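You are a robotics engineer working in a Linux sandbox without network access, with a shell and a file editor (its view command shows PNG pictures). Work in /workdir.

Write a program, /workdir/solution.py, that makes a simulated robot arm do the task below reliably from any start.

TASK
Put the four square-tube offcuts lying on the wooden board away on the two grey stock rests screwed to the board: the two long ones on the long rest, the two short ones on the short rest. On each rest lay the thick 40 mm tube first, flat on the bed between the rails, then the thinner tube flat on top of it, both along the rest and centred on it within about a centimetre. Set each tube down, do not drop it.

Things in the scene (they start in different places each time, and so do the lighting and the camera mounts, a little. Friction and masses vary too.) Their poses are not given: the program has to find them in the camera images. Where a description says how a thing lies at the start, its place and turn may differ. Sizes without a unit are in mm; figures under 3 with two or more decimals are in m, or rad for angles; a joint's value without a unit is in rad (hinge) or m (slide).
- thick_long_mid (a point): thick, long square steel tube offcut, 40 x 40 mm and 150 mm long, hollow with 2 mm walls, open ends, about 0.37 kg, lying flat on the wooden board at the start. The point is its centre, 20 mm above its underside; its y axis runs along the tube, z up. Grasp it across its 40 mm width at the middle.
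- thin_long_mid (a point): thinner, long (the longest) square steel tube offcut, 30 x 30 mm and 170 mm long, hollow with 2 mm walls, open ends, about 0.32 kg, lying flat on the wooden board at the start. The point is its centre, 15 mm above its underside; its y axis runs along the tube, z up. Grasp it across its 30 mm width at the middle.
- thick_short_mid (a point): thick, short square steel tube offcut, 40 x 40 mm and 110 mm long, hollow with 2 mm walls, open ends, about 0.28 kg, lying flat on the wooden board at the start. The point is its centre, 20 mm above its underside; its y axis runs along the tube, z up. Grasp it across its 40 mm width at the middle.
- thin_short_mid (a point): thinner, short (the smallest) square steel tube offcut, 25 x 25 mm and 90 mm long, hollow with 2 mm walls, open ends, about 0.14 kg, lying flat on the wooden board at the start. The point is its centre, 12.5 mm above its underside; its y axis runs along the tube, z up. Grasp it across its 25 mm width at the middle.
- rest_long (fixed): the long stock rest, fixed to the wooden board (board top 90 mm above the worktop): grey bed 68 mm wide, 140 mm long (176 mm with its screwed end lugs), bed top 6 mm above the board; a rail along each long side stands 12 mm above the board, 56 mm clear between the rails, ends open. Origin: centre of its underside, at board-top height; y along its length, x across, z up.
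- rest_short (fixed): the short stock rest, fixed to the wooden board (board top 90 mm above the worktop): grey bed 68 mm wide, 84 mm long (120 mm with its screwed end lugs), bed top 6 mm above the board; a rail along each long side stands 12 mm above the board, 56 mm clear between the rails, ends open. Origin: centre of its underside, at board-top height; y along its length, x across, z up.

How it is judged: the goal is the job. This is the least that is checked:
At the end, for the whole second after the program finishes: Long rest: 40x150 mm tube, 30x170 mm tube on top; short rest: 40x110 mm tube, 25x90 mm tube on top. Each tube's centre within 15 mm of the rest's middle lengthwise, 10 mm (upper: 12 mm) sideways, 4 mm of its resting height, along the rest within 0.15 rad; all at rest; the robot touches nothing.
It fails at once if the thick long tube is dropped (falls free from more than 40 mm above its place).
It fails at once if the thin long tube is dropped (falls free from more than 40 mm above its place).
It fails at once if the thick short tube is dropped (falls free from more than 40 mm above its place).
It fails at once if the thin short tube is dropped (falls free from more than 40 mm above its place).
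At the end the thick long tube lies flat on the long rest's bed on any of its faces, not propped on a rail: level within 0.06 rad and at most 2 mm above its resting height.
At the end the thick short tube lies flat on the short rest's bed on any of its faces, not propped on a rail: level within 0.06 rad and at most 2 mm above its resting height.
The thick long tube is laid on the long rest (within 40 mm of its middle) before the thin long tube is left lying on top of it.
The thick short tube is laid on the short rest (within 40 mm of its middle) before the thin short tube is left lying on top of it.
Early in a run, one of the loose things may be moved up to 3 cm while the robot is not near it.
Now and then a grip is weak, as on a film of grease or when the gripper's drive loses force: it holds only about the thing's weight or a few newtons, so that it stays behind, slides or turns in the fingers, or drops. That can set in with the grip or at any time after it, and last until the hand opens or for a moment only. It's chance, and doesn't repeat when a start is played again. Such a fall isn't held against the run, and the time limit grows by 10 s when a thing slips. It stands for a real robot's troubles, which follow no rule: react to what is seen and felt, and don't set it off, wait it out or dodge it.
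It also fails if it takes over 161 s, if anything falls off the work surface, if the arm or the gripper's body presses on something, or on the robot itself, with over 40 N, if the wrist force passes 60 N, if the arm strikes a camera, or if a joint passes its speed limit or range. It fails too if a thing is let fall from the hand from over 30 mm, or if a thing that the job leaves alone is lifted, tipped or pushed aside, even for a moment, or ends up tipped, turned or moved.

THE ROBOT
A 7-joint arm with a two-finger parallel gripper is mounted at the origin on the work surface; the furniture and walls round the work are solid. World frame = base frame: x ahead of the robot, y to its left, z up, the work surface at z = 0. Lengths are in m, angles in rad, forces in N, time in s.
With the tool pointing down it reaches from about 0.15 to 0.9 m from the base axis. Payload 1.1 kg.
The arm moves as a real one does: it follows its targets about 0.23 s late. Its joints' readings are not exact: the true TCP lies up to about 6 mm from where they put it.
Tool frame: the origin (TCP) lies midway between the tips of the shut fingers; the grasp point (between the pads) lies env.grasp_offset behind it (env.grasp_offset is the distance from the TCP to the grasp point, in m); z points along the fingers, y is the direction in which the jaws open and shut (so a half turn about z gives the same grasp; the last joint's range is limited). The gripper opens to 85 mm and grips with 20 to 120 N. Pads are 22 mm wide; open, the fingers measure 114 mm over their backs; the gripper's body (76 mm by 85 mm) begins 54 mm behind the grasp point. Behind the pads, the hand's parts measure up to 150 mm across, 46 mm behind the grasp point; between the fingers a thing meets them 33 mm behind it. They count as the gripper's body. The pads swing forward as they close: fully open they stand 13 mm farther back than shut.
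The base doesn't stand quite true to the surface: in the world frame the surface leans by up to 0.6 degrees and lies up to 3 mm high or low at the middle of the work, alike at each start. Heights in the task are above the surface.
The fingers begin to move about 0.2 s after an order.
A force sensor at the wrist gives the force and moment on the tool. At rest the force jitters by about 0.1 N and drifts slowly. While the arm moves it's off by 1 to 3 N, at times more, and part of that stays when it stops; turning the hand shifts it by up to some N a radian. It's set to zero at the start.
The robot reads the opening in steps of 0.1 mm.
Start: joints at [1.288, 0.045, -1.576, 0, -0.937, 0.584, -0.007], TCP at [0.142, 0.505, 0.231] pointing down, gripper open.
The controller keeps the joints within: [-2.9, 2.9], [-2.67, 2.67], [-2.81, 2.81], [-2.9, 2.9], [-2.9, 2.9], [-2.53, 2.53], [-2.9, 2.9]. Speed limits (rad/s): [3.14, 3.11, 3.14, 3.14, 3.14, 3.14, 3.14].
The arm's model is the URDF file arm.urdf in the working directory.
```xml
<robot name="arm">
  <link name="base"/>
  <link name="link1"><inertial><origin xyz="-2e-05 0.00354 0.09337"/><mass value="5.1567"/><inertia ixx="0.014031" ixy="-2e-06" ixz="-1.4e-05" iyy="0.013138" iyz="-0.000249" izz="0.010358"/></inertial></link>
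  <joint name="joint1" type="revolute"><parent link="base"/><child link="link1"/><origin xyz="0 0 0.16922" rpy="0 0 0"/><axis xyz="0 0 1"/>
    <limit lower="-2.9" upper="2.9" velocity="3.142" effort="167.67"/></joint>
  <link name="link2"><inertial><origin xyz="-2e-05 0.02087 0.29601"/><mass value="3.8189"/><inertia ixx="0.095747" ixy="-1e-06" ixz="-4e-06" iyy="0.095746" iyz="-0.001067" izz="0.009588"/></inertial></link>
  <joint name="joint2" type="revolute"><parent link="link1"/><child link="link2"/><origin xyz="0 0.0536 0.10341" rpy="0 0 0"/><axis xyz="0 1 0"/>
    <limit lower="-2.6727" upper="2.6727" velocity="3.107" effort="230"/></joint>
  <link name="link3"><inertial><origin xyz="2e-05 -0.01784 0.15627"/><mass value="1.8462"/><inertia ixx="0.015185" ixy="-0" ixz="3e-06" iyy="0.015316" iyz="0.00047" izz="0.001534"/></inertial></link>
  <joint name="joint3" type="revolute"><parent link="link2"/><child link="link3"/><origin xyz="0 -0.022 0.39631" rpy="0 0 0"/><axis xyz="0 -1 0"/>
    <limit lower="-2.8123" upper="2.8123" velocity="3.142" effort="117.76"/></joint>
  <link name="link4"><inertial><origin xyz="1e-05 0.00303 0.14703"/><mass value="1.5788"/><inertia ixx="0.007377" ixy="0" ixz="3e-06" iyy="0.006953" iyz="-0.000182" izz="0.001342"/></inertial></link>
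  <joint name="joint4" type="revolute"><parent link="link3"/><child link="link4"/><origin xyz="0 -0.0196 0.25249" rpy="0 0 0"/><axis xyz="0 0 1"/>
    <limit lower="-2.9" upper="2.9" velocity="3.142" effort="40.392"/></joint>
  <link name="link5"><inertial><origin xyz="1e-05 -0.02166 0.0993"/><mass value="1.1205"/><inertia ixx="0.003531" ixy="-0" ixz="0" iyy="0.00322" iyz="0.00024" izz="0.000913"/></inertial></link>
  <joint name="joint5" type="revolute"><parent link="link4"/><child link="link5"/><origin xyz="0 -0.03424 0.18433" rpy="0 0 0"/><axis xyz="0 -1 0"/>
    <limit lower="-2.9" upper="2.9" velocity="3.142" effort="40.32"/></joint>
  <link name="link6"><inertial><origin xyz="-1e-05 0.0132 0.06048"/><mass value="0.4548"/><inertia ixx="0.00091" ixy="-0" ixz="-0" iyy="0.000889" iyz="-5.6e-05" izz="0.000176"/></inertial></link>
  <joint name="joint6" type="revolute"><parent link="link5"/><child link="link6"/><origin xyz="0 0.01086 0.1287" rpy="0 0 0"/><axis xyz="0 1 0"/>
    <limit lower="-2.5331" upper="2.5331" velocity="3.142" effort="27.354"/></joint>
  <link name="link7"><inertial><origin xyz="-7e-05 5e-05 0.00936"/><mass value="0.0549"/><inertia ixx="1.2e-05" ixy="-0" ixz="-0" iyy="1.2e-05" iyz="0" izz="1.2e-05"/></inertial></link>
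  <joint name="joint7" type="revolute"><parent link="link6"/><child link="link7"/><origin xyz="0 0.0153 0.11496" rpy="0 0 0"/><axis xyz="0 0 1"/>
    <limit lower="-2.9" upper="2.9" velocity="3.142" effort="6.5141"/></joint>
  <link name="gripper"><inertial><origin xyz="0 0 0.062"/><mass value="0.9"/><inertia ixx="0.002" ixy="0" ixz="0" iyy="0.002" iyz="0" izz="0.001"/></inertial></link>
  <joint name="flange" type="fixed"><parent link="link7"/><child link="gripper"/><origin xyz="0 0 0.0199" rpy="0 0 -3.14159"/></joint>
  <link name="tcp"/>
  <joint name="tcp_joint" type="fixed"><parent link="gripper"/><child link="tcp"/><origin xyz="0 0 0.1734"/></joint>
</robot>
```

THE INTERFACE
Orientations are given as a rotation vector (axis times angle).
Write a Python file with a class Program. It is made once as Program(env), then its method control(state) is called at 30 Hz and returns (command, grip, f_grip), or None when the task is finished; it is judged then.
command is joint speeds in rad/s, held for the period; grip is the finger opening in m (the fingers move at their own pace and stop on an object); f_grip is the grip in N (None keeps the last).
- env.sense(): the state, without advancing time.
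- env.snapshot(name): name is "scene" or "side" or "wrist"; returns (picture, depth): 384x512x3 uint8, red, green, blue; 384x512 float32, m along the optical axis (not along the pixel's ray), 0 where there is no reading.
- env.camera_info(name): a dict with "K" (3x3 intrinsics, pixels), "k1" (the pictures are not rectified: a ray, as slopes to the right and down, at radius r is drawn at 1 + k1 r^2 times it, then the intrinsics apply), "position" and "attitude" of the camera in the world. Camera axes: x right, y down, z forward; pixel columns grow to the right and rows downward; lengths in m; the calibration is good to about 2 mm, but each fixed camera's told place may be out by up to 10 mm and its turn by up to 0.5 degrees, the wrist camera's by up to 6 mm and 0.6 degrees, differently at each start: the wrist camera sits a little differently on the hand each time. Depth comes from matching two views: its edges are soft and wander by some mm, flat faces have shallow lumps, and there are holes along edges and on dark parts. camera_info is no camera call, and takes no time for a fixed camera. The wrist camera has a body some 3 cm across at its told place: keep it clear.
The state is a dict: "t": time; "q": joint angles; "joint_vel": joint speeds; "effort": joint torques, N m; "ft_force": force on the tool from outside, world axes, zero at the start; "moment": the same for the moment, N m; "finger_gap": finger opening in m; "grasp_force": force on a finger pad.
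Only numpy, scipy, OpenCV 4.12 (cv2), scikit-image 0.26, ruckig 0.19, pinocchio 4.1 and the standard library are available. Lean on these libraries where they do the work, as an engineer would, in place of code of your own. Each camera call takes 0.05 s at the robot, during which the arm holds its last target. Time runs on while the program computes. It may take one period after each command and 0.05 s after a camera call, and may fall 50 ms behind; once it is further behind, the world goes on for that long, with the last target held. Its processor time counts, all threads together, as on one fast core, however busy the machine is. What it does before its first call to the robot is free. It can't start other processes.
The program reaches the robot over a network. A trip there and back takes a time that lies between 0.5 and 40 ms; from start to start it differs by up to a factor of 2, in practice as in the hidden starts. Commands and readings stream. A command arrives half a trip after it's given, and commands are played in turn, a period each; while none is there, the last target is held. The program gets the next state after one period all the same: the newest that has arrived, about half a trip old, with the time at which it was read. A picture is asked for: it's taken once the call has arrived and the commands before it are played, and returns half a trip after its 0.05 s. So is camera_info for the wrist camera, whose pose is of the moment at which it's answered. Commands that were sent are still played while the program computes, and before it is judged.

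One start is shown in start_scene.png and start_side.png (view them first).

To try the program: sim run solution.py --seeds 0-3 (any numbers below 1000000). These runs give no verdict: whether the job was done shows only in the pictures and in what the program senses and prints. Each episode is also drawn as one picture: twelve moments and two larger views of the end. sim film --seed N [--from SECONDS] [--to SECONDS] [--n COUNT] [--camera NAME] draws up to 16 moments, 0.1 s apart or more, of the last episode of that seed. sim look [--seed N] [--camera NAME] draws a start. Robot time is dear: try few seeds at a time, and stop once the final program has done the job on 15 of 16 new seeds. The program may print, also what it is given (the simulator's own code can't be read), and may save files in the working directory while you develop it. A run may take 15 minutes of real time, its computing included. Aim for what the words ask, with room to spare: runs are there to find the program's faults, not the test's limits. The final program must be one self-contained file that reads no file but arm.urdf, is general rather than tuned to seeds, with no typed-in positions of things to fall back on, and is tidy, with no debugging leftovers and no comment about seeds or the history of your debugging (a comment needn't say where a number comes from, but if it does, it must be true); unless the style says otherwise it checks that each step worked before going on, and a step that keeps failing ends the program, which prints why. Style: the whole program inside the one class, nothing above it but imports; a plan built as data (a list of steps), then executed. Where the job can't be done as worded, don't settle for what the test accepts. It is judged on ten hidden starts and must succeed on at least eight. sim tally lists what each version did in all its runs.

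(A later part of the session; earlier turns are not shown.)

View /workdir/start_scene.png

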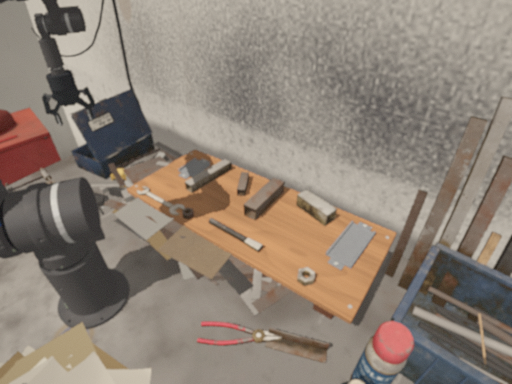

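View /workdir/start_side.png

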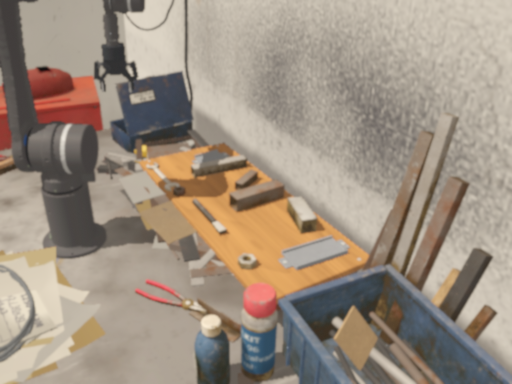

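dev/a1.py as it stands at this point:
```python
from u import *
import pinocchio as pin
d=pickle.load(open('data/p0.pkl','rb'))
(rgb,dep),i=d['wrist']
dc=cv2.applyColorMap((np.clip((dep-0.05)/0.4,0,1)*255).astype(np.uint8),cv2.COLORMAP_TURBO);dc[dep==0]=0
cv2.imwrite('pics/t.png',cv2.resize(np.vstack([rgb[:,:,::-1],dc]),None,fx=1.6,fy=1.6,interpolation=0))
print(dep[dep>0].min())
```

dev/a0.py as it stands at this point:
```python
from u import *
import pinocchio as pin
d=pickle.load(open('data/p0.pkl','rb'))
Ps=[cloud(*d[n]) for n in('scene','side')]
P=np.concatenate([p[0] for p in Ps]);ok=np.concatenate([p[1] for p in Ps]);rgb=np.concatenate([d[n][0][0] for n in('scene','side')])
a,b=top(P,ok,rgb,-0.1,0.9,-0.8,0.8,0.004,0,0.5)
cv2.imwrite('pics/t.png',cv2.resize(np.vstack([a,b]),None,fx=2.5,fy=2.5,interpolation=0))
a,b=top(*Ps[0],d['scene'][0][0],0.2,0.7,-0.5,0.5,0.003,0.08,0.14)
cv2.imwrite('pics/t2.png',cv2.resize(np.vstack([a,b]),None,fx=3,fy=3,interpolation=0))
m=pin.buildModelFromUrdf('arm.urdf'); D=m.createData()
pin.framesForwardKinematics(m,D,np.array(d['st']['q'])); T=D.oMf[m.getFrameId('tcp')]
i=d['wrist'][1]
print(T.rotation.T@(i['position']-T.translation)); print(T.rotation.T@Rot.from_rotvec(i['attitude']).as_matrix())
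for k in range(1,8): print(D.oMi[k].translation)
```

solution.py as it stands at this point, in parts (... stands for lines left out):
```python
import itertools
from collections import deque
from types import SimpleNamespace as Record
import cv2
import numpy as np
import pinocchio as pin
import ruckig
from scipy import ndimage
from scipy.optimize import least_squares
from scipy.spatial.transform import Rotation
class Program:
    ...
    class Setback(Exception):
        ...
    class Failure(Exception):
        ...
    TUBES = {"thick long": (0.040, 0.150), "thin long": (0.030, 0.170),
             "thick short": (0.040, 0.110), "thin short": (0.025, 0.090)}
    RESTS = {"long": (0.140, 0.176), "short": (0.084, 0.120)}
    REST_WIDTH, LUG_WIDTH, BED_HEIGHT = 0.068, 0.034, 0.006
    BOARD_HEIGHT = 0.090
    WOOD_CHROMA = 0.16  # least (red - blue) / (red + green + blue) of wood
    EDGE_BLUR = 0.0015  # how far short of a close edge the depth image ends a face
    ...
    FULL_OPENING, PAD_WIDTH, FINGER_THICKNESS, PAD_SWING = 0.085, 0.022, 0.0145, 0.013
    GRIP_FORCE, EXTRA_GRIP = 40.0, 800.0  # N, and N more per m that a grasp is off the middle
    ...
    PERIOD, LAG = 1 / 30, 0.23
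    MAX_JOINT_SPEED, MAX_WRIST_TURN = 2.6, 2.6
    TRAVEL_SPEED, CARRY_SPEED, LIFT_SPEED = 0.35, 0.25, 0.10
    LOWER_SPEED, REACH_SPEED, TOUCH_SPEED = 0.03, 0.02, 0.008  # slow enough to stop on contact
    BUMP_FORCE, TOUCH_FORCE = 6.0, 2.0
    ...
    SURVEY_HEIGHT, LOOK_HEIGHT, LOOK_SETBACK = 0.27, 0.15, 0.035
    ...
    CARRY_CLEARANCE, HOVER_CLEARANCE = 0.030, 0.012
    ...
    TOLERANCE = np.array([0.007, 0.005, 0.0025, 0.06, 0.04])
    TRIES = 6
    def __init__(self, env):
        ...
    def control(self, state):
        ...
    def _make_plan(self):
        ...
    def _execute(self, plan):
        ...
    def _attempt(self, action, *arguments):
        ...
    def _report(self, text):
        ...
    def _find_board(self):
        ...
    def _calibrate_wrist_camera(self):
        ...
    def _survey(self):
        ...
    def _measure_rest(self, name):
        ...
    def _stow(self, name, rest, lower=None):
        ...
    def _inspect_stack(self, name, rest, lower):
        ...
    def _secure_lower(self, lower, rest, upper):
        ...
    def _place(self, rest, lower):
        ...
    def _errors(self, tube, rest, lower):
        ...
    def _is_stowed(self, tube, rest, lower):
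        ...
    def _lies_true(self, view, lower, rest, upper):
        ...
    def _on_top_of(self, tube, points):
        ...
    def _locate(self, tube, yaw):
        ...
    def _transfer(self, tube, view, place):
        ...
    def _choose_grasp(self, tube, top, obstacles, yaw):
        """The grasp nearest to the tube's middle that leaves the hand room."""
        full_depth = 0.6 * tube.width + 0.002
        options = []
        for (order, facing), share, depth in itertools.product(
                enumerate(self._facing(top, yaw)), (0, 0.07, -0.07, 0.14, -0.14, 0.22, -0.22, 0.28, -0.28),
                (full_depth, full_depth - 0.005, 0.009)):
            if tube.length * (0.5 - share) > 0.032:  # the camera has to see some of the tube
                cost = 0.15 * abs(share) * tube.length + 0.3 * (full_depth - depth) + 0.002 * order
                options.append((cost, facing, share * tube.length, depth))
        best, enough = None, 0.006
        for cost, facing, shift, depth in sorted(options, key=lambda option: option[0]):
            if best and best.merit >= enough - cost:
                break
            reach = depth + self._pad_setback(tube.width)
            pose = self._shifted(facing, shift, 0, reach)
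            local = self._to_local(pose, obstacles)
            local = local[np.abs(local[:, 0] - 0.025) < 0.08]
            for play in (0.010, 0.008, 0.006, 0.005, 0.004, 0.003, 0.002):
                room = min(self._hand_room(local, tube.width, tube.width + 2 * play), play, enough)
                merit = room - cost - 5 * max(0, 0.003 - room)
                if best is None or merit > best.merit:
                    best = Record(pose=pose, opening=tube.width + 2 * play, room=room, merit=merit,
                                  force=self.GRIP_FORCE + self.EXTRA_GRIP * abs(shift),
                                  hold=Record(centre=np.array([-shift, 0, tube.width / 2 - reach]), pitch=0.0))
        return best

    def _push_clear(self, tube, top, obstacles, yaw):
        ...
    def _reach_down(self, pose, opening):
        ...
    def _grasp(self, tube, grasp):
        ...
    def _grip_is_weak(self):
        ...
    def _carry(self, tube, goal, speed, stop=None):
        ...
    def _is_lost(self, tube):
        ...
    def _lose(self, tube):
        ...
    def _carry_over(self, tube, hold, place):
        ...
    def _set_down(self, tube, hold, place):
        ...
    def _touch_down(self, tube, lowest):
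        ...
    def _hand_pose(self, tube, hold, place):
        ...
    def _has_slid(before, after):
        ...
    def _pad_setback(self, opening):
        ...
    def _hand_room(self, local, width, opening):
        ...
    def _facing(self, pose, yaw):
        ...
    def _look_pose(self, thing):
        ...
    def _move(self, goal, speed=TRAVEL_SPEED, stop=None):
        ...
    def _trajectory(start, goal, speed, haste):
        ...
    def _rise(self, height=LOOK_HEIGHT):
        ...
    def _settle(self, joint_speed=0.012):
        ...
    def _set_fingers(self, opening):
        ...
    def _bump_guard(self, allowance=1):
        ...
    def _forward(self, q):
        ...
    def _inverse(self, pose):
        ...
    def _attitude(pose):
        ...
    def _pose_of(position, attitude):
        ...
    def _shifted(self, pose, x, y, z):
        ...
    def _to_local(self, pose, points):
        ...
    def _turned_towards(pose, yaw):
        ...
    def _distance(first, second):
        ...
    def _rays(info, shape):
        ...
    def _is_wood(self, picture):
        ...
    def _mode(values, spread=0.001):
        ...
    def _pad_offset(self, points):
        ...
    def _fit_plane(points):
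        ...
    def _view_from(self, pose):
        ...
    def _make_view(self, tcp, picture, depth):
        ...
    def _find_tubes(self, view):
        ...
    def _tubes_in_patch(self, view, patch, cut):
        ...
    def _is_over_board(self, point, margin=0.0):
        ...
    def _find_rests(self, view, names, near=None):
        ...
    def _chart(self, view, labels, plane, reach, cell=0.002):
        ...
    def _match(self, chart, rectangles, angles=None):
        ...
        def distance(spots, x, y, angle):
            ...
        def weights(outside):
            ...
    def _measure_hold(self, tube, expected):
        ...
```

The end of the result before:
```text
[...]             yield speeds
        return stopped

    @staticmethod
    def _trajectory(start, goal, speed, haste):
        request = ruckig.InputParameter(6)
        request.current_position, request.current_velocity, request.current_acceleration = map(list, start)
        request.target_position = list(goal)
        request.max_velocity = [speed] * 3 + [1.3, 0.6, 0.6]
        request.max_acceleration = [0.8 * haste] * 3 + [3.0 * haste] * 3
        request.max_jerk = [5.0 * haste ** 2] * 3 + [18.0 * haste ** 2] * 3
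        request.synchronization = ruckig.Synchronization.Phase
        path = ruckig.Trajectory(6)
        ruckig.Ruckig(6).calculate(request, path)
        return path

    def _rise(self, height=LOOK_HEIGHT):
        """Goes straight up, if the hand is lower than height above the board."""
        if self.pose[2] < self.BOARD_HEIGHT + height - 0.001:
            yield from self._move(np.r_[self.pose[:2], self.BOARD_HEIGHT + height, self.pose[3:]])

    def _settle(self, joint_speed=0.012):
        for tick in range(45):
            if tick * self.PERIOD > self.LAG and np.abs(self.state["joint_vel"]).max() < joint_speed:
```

```bash
cd /workdir; python3 - <<'E'
s=open('solution.py').read()
a='''                    best = Record(pose=pose, opening=tube.width + 2 * play, room=room, merit=merit,
                                  force=self.GRIP_FORCE + self.EXTRA_GRIP * abs(shift),
                                  hold=Record(centre=np.array([-shift, 0, tube.width / 2 - reach]), pitch=0.0))
'''
b='''                    hold = Record(centre=np.array([-shift, 0, tube.width / 2 - reach]), pitch=0.0)
                    best = Record(pose=pose, opening=tube.width + 2 * play, room=room, merit=merit,
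                                  force=self.GRIP_FORCE + self.EXTRA_GRIP * abs(shift), hold=hold)
'''
assert a in s; open('solution.py','w').write(s.replace(a,b))
E
sim run solution.py --seeds 100-103
```

```text
seed 100: ran (99.24 s, 1.37 s of it while the program computed)
  peaks (forces smoothed over 0.04 s; joint_speed as a share of its limit): {'wrist_N': 13.94, 'joint_speed': 0.43}
  printed:
    [ 23.9 s] stow thick long / long: the grip gave way, so the tube was put back
    [ 41.4 s] the thick long tube is in place: +0.4 mm along, +2.4 mm across, -0.2 mm high, turned -0.006, tilted 0.009
    [ 60.2 s] the thick short tube is in place: +1.5 mm along, +1.0 mm across, -0.2 mm high, turned -0.007, tilted 0.013
    [ 76.0 s] the thin short tube is in place: +1.1 mm along, +0.7 mm across, -0.3 mm high, turned -0.011, tilted 0.011
    [ 92.4 s] the thin long tube is in place: +0.9 mm along, +1.9 mm across, -0.2 mm high, turned -0.002, tilted 0.009
    [ 94.0 s] the thin long tube is in place: +0.8 mm along, +2.0 mm across, -0.3 mm high, turned -0.003, tilted 0.009
    [ 97.9 s] the thin short tube is in place: +1.1 mm along, +0.7 mm across, -0.2 mm high, turned -0.010, tilted 0.010
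    [ 97.9 s] done: all four tubes are stowed
seed 101: ran (94.91 s, 1.12 s of it while the program computed)
  peaks (forces smoothed over 0.04 s; joint_speed as a share of its limit): {'wrist_N': 16.76, 'joint_speed': 0.44}
  printed:
    [ 20.9 s] stow thick long / long: the tube slipped out of the fingers
    [ 37.8 s] the thick long tube is in place: +0.7 mm along, -0.5 mm across, +0.1 mm high, turned +0.001, tilted 0.009
    [ 55.3 s] the thick short tube is in place: +0.1 mm along, +1.9 mm across, +0.1 mm high, turned +0.005, tilted 0.007
    [ 70.9 s] the thin short tube is in place: -0.3 mm along, +1.2 mm across, +0.1 mm high, turned -0.001, tilted 0.008
    [ 88.1 s] the thin long tube is in place: +0.8 mm along, -0.4 mm across, +0.1 mm high, turned +0.005, tilted 0.010
    [ 89.6 s] the thin long tube is in place: +1.1 mm along, -0.4 mm across, +0.1 mm high, turned +0.003, tilted 0.009
    [ 93.5 s] the thin short tube is in place: -0.1 mm along, +1.3 mm across, +0.1 mm high, turned -0.000, tilted 0.007
    [ 93.5 s] done: all four tubes are stowed
seed 102: ran (87.96 s, 1.18 s of it while the program computed)
  peaks (forces smoothed over 0.04 s; joint_speed as a share of its limit): {'wrist_N': 11.94, 'joint_speed': 0.64}
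  printed:
    [ 30.5 s] the thick long tube is in place: +0.7 mm along, +2.5 mm across, +0.2 mm high, turned +0.004, tilted 0.007
    [ 47.5 s] the thick short tube is in place: +1.3 mm along, +0.2 mm across, +0.2 mm high, turned +0.004, tilted 0.010
    [ 64.3 s] the thin short tube is in place: +1.1 mm along, +0.1 mm across, +0.3 mm high, turned +0.000, tilted 0.011
    [ 81.0 s] the thin long tube is in place: -0.1 mm along, +2.3 mm across, +0.3 mm high, turned +0.003, tilted 0.008
    [ 82.7 s] the thin long tube is in place: +0.0 mm along, +2.2 mm across, +0.3 mm high, turned +0.005, tilted 0.008
    [ 86.5 s] the thin short tube is in place: +1.1 mm along, +0.2 mm across, +0.2 mm high, turned +0.007, tilted 0.009
    [ 86.5 s] done: all four tubes are stowed
seed 103: ran (89.32 s, 1.05 s of it while the program computed)
  peaks (forces smoothed over 0.04 s; joint_speed as a share of its limit): {'wrist_N': 11.78, 'joint_speed': 0.57}
  printed:
    [ 31.2 s] the thick long tube is in place: +1.4 mm along, +0.2 mm across, -0.0 mm high, turned -0.007, tilted 0.007
    [ 49.6 s] the thick short tube is in place: -0.5 mm along, +2.5 mm across, -0.0 mm high, turned -0.002, tilted 0.007
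    [ 66.2 s] the thin short tube is in place: -0.0 mm along, +2.1 mm across, -0.0 mm high, turned +0.003, tilted 0.006
    [ 82.5 s] the thin long tube is in place: +1.3 mm along, +0.2 mm across, -0.0 mm high, turned -0.002, tilted 0.008
    [ 84.0 s] the thin long tube is in place: +0.9 mm along, +0.2 mm across, -0.0 mm high, turned -0.001, tilted 0.007
    [ 87.9 s] the thin short tube is in place: -0.7 mm along, +2.0 mm across, -0.0 mm high, turned +0.001, tilted 0.005
    [ 87.9 s] done: all four tubes are stowed
seed 100 drawn, picture: /workdir/pics/film_20_100.png
seed 101 drawn, picture: /workdir/pics/film_20_101.png
seed 102 drawn, picture: /workdir/pics/film_20_102.png
seed 103 drawn, picture: /workdir/pics/film_20_103.png
4 run
```

View /workdir/pics/film_20_100.png

```bash
cd /workdir; sim run solution.py --seeds 104-109 > data/b2.txt; cat data/b2.txt
```

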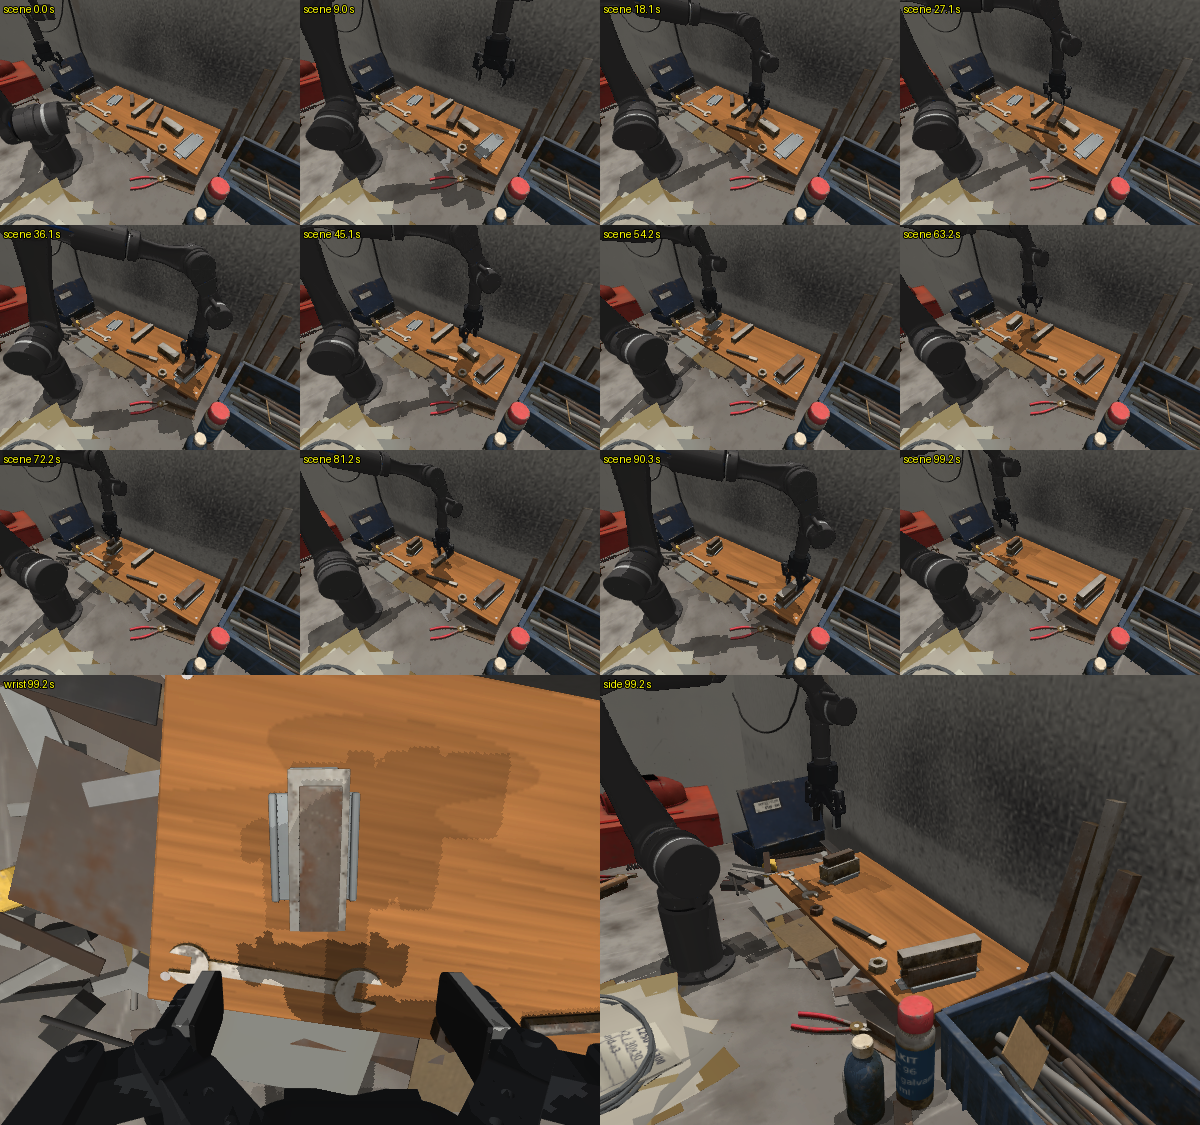

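```text
seed 104: ran (89.18 s, 1.12 s of it while the program computed)
  peaks (forces smoothed over 0.04 s; joint_speed as a share of its limit): {'wrist_N': 15.53, 'joint_speed': 0.57}
  printed:
    [ 31.8 s] the thick long tube is in place: +1.2 mm along, +2.6 mm across, -0.0 mm high, turned +0.001, tilted 0.010
    [ 49.4 s] the thick short tube is in place: +1.4 mm along, -0.2 mm across, -0.0 mm high, turned +0.006, tilted 0.012
    [ 64.8 s] the thin short tube is in place: +1.2 mm along, -0.2 mm across, +0.0 mm high, turned -0.001, tilted 0.012
    [ 81.9 s] the thin long tube is in place: +1.2 mm along, +2.1 mm across, -0.0 mm high, turned -0.001, tilted 0.010
    [ 83.9 s] the thin long tube is in place: +1.2 mm along, +2.0 mm across, -0.0 mm high, turned -0.000, tilted 0.010
    [ 87.8 s] the thin short tube is in place: +1.1 mm along, -0.2 mm across, -0.0 mm high, turned -0.002, tilted 0.012
    [ 87.8 s] done: all four tubes are stowed
seed 105: ran (100.34 s, 1.29 s of it while the program computed)
  peaks (forces smoothed over 0.04 s; joint_speed as a share of its limit): {'wrist_N': 16.42, 'joint_speed': 0.32}
  printed:
    [ 30.5 s] the thick long tube is in place: +0.9 mm along, +1.0 mm across, -0.1 mm high, turned +0.000, tilted 0.010
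    [ 42.0 s] stow thick short / short: the grip gave way, so the tube was put back
    [ 58.8 s] the thick short tube is in place: +1.4 mm along, -1.0 mm across, -0.1 mm high, turned -0.000, tilted 0.012
    [ 76.4 s] the thin short tube is in place: +1.1 mm along, -1.0 mm across, -0.1 mm high, turned +0.003, tilted 0.014
    [ 93.8 s] the thin long tube is in place: +0.4 mm along, +1.0 mm across, -0.1 mm high, turned +0.004, tilted 0.009
    [ 95.4 s] the thin long tube is in place: +0.7 mm along, +0.9 mm across, -0.1 mm high, turned +0.004, tilted 0.010
    [ 99.0 s] the thin short tube is in place: +1.0 mm along, -1.0 mm across, -0.1 mm high, turned +0.003, tilted 0.012
    [ 99.0 s] done: all four tubes are stowed
seed 106: ran (118.79 s, 1.18 s of it while the program computed)
  peaks (forces smoothed over 0.04 s; joint_speed as a share of its limit): {'wrist_N': 17.45, 'joint_speed': 0.4}
  printed:
    [ 30.8 s] the thick long tube is in place: +1.3 mm along, -1.2 mm across, -0.3 mm high, turned -0.005, tilted 0.015
    [ 48.4 s] the thick short tube is in place: +1.0 mm along, +0.6 mm across, -0.3 mm high, turned +0.001, tilted 0.013
    [ 56.1 s] stow thin short / short / thick short: the tube slipped out of the fingers
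    [ 67.9 s] stow thin short / short / thick short: the tube slipped out of the fingers
    [ 88.7 s] the thin short tube is in place: +1.0 mm along, +0.7 mm across, -0.4 mm high, turned -0.003, tilted 0.012
    [112.1 s] the thin long tube is in place: +1.8 mm along, -1.2 mm across, -0.4 mm high, turned +0.001, tilted 0.015
    [113.7 s] the thin long tube is in place: +1.6 mm along, -1.3 mm across, -0.5 mm high, turned +0.001, tilted 0.016
    [117.4 s] the thin short tube is in place: +0.6 mm along, +0.4 mm across, -0.4 mm high, turned -0.003, tilted 0.012
    [117.4 s] done: all four tubes are stowed
seed 107: ran (92.47 s, 1.02 s of it while the program computed)
  peaks (forces smoothed over 0.04 s; joint_speed as a share of its limit): {'wrist_N': 14.88, 'joint_speed': 0.42}
  printed:
    [ 32.6 s] the thick long tube is in place: +0.9 mm along, +1.1 mm across, +0.0 mm high, turned +0.009, tilted 0.016
    [ 51.7 s] the thick short tube is in place: +2.4 mm along, -0.9 mm across, +0.0 mm high, turned -0.001, tilted 0.019
    [ 68.7 s] the thin short tube is in place: +1.4 mm along, -0.7 mm across, +0.0 mm high, turned +0.015, tilted 0.022
    [ 85.3 s] the thin long tube is in place: +0.1 mm along, +0.8 mm across, +0.0 mm high, turned +0.006, tilted 0.017
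    [ 86.9 s] the thin long tube is in place: +0.3 mm along, +0.7 mm across, +0.0 mm high, turned +0.004, tilted 0.018
    [ 91.1 s] the thin short tube is in place: +1.6 mm along, -0.6 mm across, +0.0 mm high, turned +0.015, tilted 0.015
    [ 91.1 s] done: all four tubes are stowed
seed 108: ran (99.59 s, 0.97 s of it while the program computed)
  peaks (forces smoothed over 0.04 s; joint_speed as a share of its limit): {'wrist_N': 15.0, 'joint_speed': 0.46}
  printed:
    [ 24.2 s] stow thick long / long: the grip gave way, so the tube was put back
    [ 40.8 s] the thick long tube is in place: +0.7 mm along, +1.7 mm across, -0.1 mm high, turned -0.007, tilted 0.009
    [ 58.3 s] the thick short tube is in place: +2.0 mm along, +0.2 mm across, -0.1 mm high, turned -0.002, tilted 0.011
    [ 75.2 s] the thin short tube is in place: +1.2 mm along, +0.3 mm across, -0.2 mm high, turned -0.007, tilted 0.014
    [ 92.8 s] the thin long tube is in place: -0.1 mm along, +1.7 mm across, -0.2 mm high, turned -0.003, tilted 0.010
    [ 94.4 s] the thin long tube is in place: +0.2 mm along, +1.6 mm across, -0.2 mm high, turned -0.001, tilted 0.011
    [ 98.2 s] the thin short tube is in place: +0.9 mm along, +0.3 mm across, -0.2 mm high, turned -0.012, tilted 0.011
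    [ 98.2 s] done: all four tubes are stowed
seed 109: ran (88.15 s, 0.93 s of it while the program computed)
  peaks (forces smoothed over 0.04 s; joint_speed as a share of its limit): {'wrist_N': 13.65, 'joint_speed': 0.49}
  printed:
    [ 29.7 s] the thick long tube is in place: +2.1 mm along, +0.3 mm across, -0.0 mm high, turned -0.003, tilted 0.014
    [ 46.8 s] the thick short tube is in place: +1.0 mm along, +2.8 mm across, +0.0 mm high, turned -0.013, tilted 0.013
    [ 64.3 s] the thin short tube is in place: +0.7 mm along, +2.2 mm across, +0.0 mm high, turned -0.012, tilted 0.015
    [ 81.2 s] the thin long tube is in place: +1.6 mm along, +0.1 mm across, +0.0 mm high, turned -0.007, tilted 0.014
    [ 82.8 s] the thin long tube is in place: +1.3 mm along, +0.2 mm across, +0.0 mm high, turned -0.006, tilted 0.013
    [ 86.8 s] the thin short tube is in place: +0.9 mm along, +2.2 mm across, +0.0 mm high, turned -0.016, tilted 0.014
    [ 86.8 s] done: all four tubes are stowed
seed 104 drawn, picture: /workdir/pics/film_26_104.png
seed 105 drawn, picture: /workdir/pics/film_26_105.png
seed 106 drawn, picture: /workdir/pics/film_26_106.png
seed 107 drawn, picture: /workdir/pics/film_26_107.png
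seed 108 drawn, picture: /workdir/pics/film_26_108.png
seed 109 drawn, picture: /workdir/pics/film_26_109.png
6 run
```

```bash
cd /workdir; sim run solution.py --seeds 110-115 > data/b3.txt; cat data/b3.txt; python3 - <<'E'
import cv2,glob,numpy as np
T=[];W=[]
for s in range(100,116):
    im=cv2.imread(sorted(glob.glob('pics/film_*_%d.png'%s))[-1])
    a=im[75:190,65:235]; b=im[450+75:450+190,965:1135]
    t=cv2.resize(np.hstack([a,b]),None,fx=1.45,fy=1.45,interpolation=cv2.INTER_CUBIC); t=cv2.convertScaleAbs(t,alpha=1.4); cv2.putText(t,str(s),(4,16),0,.6,(0,255,255),2); T.append(t)
    w=np.hstack([cv2.resize(im[720:980,200:420],(169,200)),im[820:1020,750:1050]]); w=cv2.convertScaleAbs(w,alpha=1.3); cv2.putText(w,str(s),(4,16),0,.6,(0,255,255),2); W.append(w)
g=lambda L:np.vstack([np.hstack(L[i:i+4]) for i in range(0,16,4)])
cv2.imwrite('pics/t.png',g(T)); cv2.imwrite('pics/t2.png',g(W))
E
```

View /workdir/pics/t.png

View /workdir/pics/t2.png

```text
seed 110: ran (89.87 s, 1.09 s of it while the program computed)
  peaks (forces smoothed over 0.04 s; joint_speed as a share of its limit): {'wrist_N': 16.7, 'joint_speed': 0.51}
  printed:
    [ 31.6 s] the thick long tube is in place: +1.7 mm along, -0.5 mm across, -0.1 mm high, turned -0.001, tilted 0.014
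    [ 49.1 s] the thick short tube is in place: +1.2 mm along, +1.8 mm across, -0.1 mm high, turned -0.003, tilted 0.014
    [ 66.8 s] the thin short tube is in place: +0.8 mm along, +1.4 mm across, -0.2 mm high, turned +0.004, tilted 0.012
    [ 83.3 s] the thin long tube is in place: +1.2 mm along, -0.4 mm across, -0.2 mm high, turned +0.001, tilted 0.015
    [ 84.8 s] the thin long tube is in place: +1.2 mm along, -0.3 mm across, -0.2 mm high, turned -0.003, tilted 0.014
    [ 88.5 s] the thin short tube is in place: +0.5 mm along, +1.3 mm across, -0.2 mm high, turned +0.005, tilted 0.012
    [ 88.5 s] done: all four tubes are stowed
seed 111: ran (88.16 s, 1.38 s of it while the program computed)
  peaks (forces smoothed over 0.04 s; joint_speed as a share of its limit): {'wrist_N': 15.48, 'joint_speed': 0.33}
  printed:
    [ 31.8 s] the thick long tube is in place: +1.2 mm along, +1.4 mm across, -0.2 mm high, turned +0.003, tilted 0.015
    [ 50.1 s] the thick short tube is in place: +1.9 mm along, -0.3 mm across, -0.2 mm high, turned +0.005, tilted 0.016
    [ 65.3 s] the thin short tube is in place: +2.0 mm along, -0.2 mm across, -0.4 mm high, turned +0.008, tilted 0.017
    [ 81.6 s] the thin long tube is in place: +1.1 mm along, +1.0 mm across, -0.4 mm high, turned +0.000, tilted 0.015
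    [ 83.1 s] the thin long tube is in place: +0.8 mm along, +0.9 mm across, -0.4 mm high, turned +0.002, tilted 0.015
    [ 86.8 s] the thin short tube is in place: +1.8 mm along, -0.4 mm across, -0.4 mm high, turned +0.005, tilted 0.016
    [ 86.8 s] done: all four tubes are stowed
seed 112: ran (90.07 s, 0.97 s of it while the program computed)
  peaks (forces smoothed over 0.04 s; joint_speed as a share of its limit): {'wrist_N': 16.04, 'joint_speed': 0.53}
  printed:
    [ 30.9 s] the thick long tube is in place: +1.1 mm along, +1.4 mm across, +0.0 mm high, turned +0.002, tilted 0.011
    [ 48.9 s] the thick short tube is in place: +1.4 mm along, -0.5 mm across, +0.1 mm high, turned +0.002, tilted 0.014
    [ 66.1 s] the thin short tube is in place: +1.1 mm along, -0.4 mm across, +0.1 mm high, turned +0.009, tilted 0.012
    [ 83.5 s] the thin long tube is in place: +0.5 mm along, +0.8 mm across, +0.1 mm high, turned -0.001, tilted 0.011
    [ 85.0 s] the thin long tube is in place: +0.8 mm along, +0.7 mm across, +0.1 mm high, turned +0.000, tilted 0.011
    [ 88.7 s] the thin short tube is in place: +1.1 mm along, -0.2 mm across, +0.1 mm high, turned +0.005, tilted 0.011
    [ 88.7 s] done: all four tubes are stowed
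seed 113: ran (92.88 s, 1.12 s of it while the program computed)
  peaks (forces smoothed over 0.04 s; joint_speed as a share of its limit): {'wrist_N': 15.58, 'joint_speed': 0.48}
  printed:
    [ 32.6 s] the thick long tube is in place: +0.8 mm along, +3.5 mm across, -0.2 mm high, turned -0.007, tilted 0.011
    [ 51.1 s] the thick short tube is in place: +1.7 mm along, +0.7 mm across, -0.2 mm high, turned +0.005, tilted 0.011
    [ 68.4 s] the thin short tube is in place: +1.3 mm along, +0.4 mm across, -0.3 mm high, turned +0.000, tilted 0.012
    [ 85.3 s] the thin long tube is in place: +0.6 mm along, +3.0 mm across, -0.4 mm high, turned +0.003, tilted 0.013
    [ 87.6 s] the thin long tube is in place: +0.4 mm along, +2.8 mm across, -0.4 mm high, turned +0.000, tilted 0.013
    [ 91.5 s] the thin short tube is in place: +1.2 mm along, +0.6 mm across, -0.4 mm high, turned +0.006, tilted 0.012
    [ 91.5 s] done: all four tubes are stowed
seed 114: ran (87.39 s, 1.08 s of it while the program computed)
  peaks (forces smoothed over 0.04 s; joint_speed as a share of its limit): {'wrist_N': 14.38, 'joint_speed': 0.36}
  printed:
    [ 28.9 s] the thick long tube is in place: +2.4 mm along, -0.6 mm across, -0.1 mm high, turned +0.002, tilted 0.014
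    [ 46.4 s] the thick short tube is in place: +1.5 mm along, +1.9 mm across, -0.1 mm high, turned +0.001, tilted 0.012
    [ 63.9 s] the thin short tube is in place: +0.5 mm along, +1.5 mm across, -0.2 mm high, turned +0.005, tilted 0.014
    [ 80.4 s] the thin long tube is in place: +1.8 mm along, -0.6 mm across, -0.2 mm high, turned +0.002, tilted 0.015
    [ 82.0 s] the thin long tube is in place: +1.4 mm along, -0.6 mm across, -0.2 mm high, turned +0.002, tilted 0.014
    [ 86.0 s] the thin short tube is in place: +0.5 mm along, +1.4 mm across, -0.1 mm high, turned +0.004, tilted 0.015
    [ 86.0 s] done: all four tubes are stowed
seed 115: ran (87.01 s, 1.12 s of it while the program computed)
  peaks (forces smoothed over 0.04 s; joint_speed as a share of its limit): {'wrist_N': 15.48, 'joint_speed': 0.54}
  printed:
    [ 29.5 s] the thick long tube is in place: +2.4 mm along, -0.2 mm across, +0.1 mm high, turned -0.003, tilted 0.020
    [ 47.8 s] the thick short tube is in place: +1.4 mm along, +1.5 mm across, +0.1 mm high, turned -0.003, tilted 0.017
    [ 64.0 s] the thin short tube is in place: +1.1 mm along, +1.3 mm across, +0.1 mm high, turned +0.002, tilted 0.017
    [ 80.3 s] the thin long tube is in place: +2.3 mm along, -0.3 mm across, +0.1 mm high, turned -0.004, tilted 0.019
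    [ 81.9 s] the thin long tube is in place: +2.3 mm along, -0.2 mm across, +0.1 mm high, turned -0.005, tilted 0.020
    [ 85.6 s] the thin short tube is in place: +1.4 mm along, +1.3 mm across, +0.1 mm high, turned +0.003, tilted 0.017
    [ 85.6 s] done: all four tubes are stowed
seed 110 drawn, picture: /workdir/pics/film_32_110.png
seed 111 drawn, picture: /workdir/pics/film_32_111.png
seed 112 drawn, picture: /workdir/pics/film_32_112.png
seed 113 drawn, picture: /workdir/pics/film_32_113.png
seed 114 drawn, picture: /workdir/pics/film_32_114.png
seed 115 drawn, picture: /workdir/pics/film_32_115.png
6 run
```

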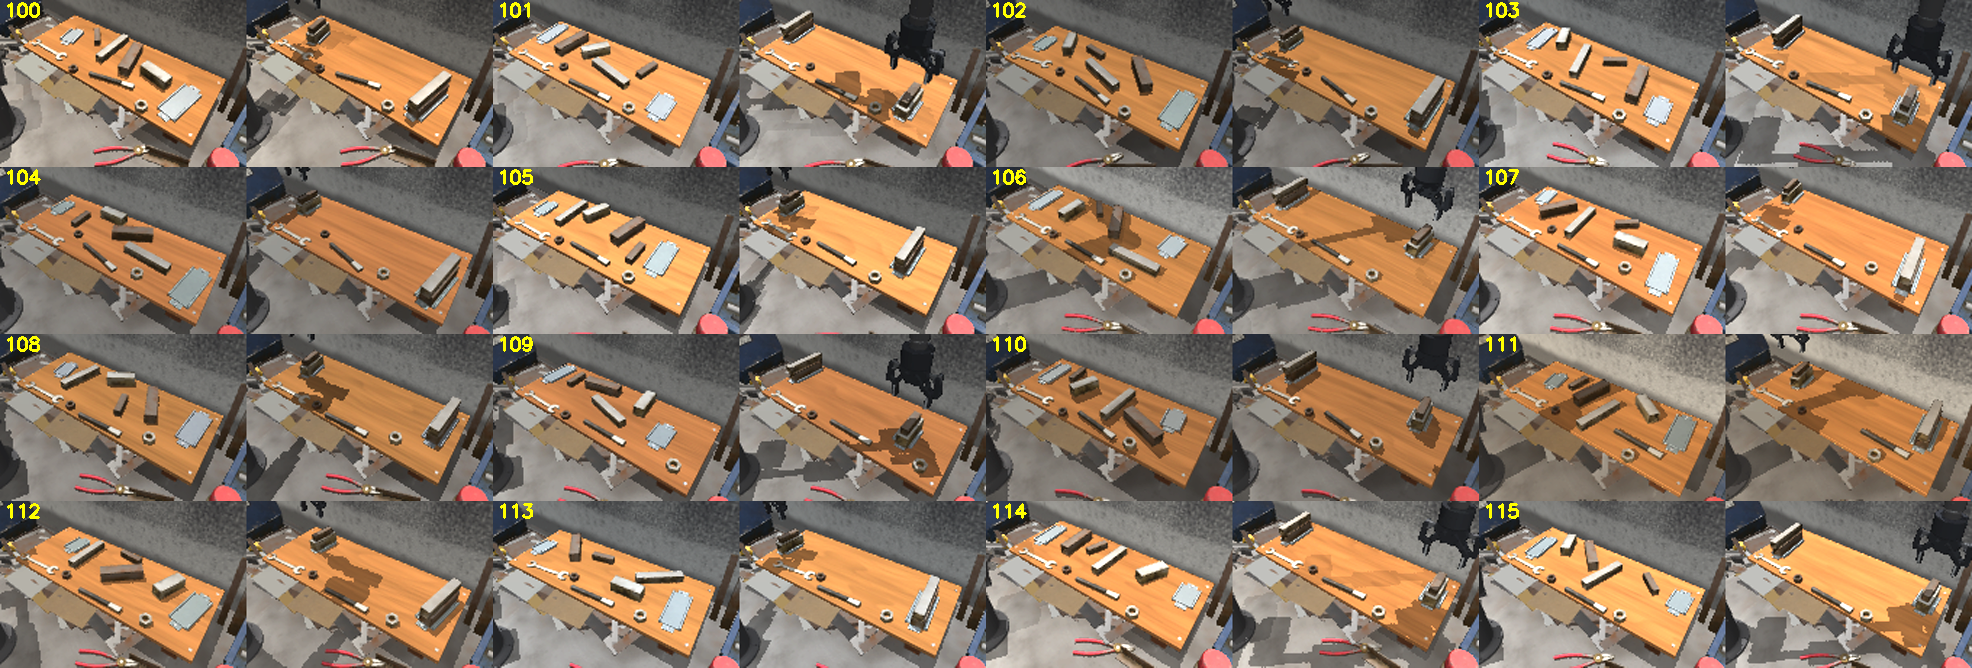

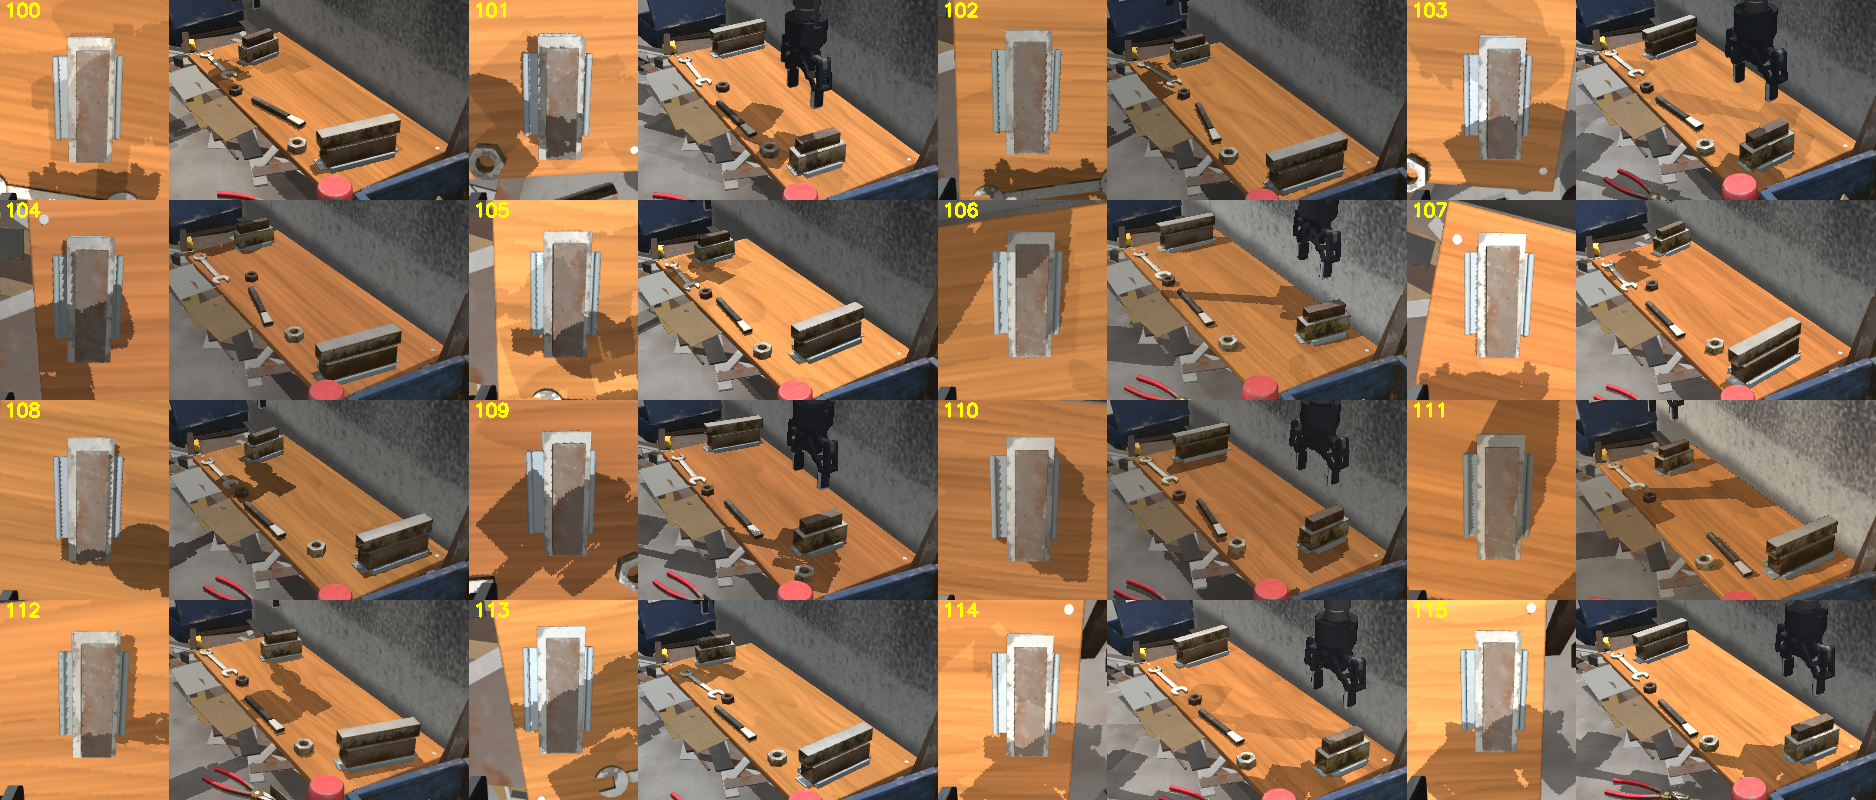

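```bash
cd /workdir; sim tally; grep -n -i "seed\|debug\|pickle\|open(" solution.py; wc -l solution.py
```

```text
version 1, dev/p0.py: 1 runs, on seeds 1; peak wrist force 0 N, highest fall 0 mm, largest shift of a thing to be left alone 0 mm
version 2, dev/p1.py: 3 runs, on seeds 0-2; peak wrist force 1 N, highest fall 0 mm, largest shift of a thing to be left alone 0 mm
version 3, dev/d.py: 1 runs, on seeds 2; peak wrist force 15 N, highest fall 0 mm, largest shift of a thing to be left alone 0 mm
version 4, dev/d.py: 4 runs, on seeds 0-1,3-4; peak wrist force 16 N, highest fall 44 mm, largest shift of a thing to be left alone 0 mm
version 5, dev/d.py: 1 runs, on seeds 3; peak wrist force 61 N, highest fall 0 mm, largest shift of a thing to be left alone 0 mm
version 6, dev/d.py: 1 runs, on seeds 3; peak wrist force 60 N, highest fall 0 mm, largest shift of a thing to be left alone 0 mm
version 7, dev/d.py: 1 runs, on seeds 0; peak wrist force 23 N, highest fall 0 mm, largest shift of a thing to be left alone 0 mm
version 8, dev/d.py: 1 runs, on seeds 0; peak wrist force 25 N, highest fall 0 mm, largest shift of a thing to be left alone 0 mm
version 9, dev/d2.py: 1 runs, on seeds 1; peak wrist force 15 N, highest fall 7 mm, largest shift of a thing to be left alone 0 mm
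version 10, dev/d3.py: 1 runs, on seeds 4; peak wrist force 16 N, highest fall 0 mm, largest shift of a thing to be left alone 0 mm
version 11, dev/d3.py: 1 runs, on seeds 4; peak wrist force 16 N, highest fall 0 mm, largest shift of a thing to be left alone 0 mm
version 12, solution.py as it stands: 16 runs, on seeds 100-115; peak wrist force 17 N, highest fall 0 mm, largest shift of a thing to be left alone 0 mm
856 solution.py
```

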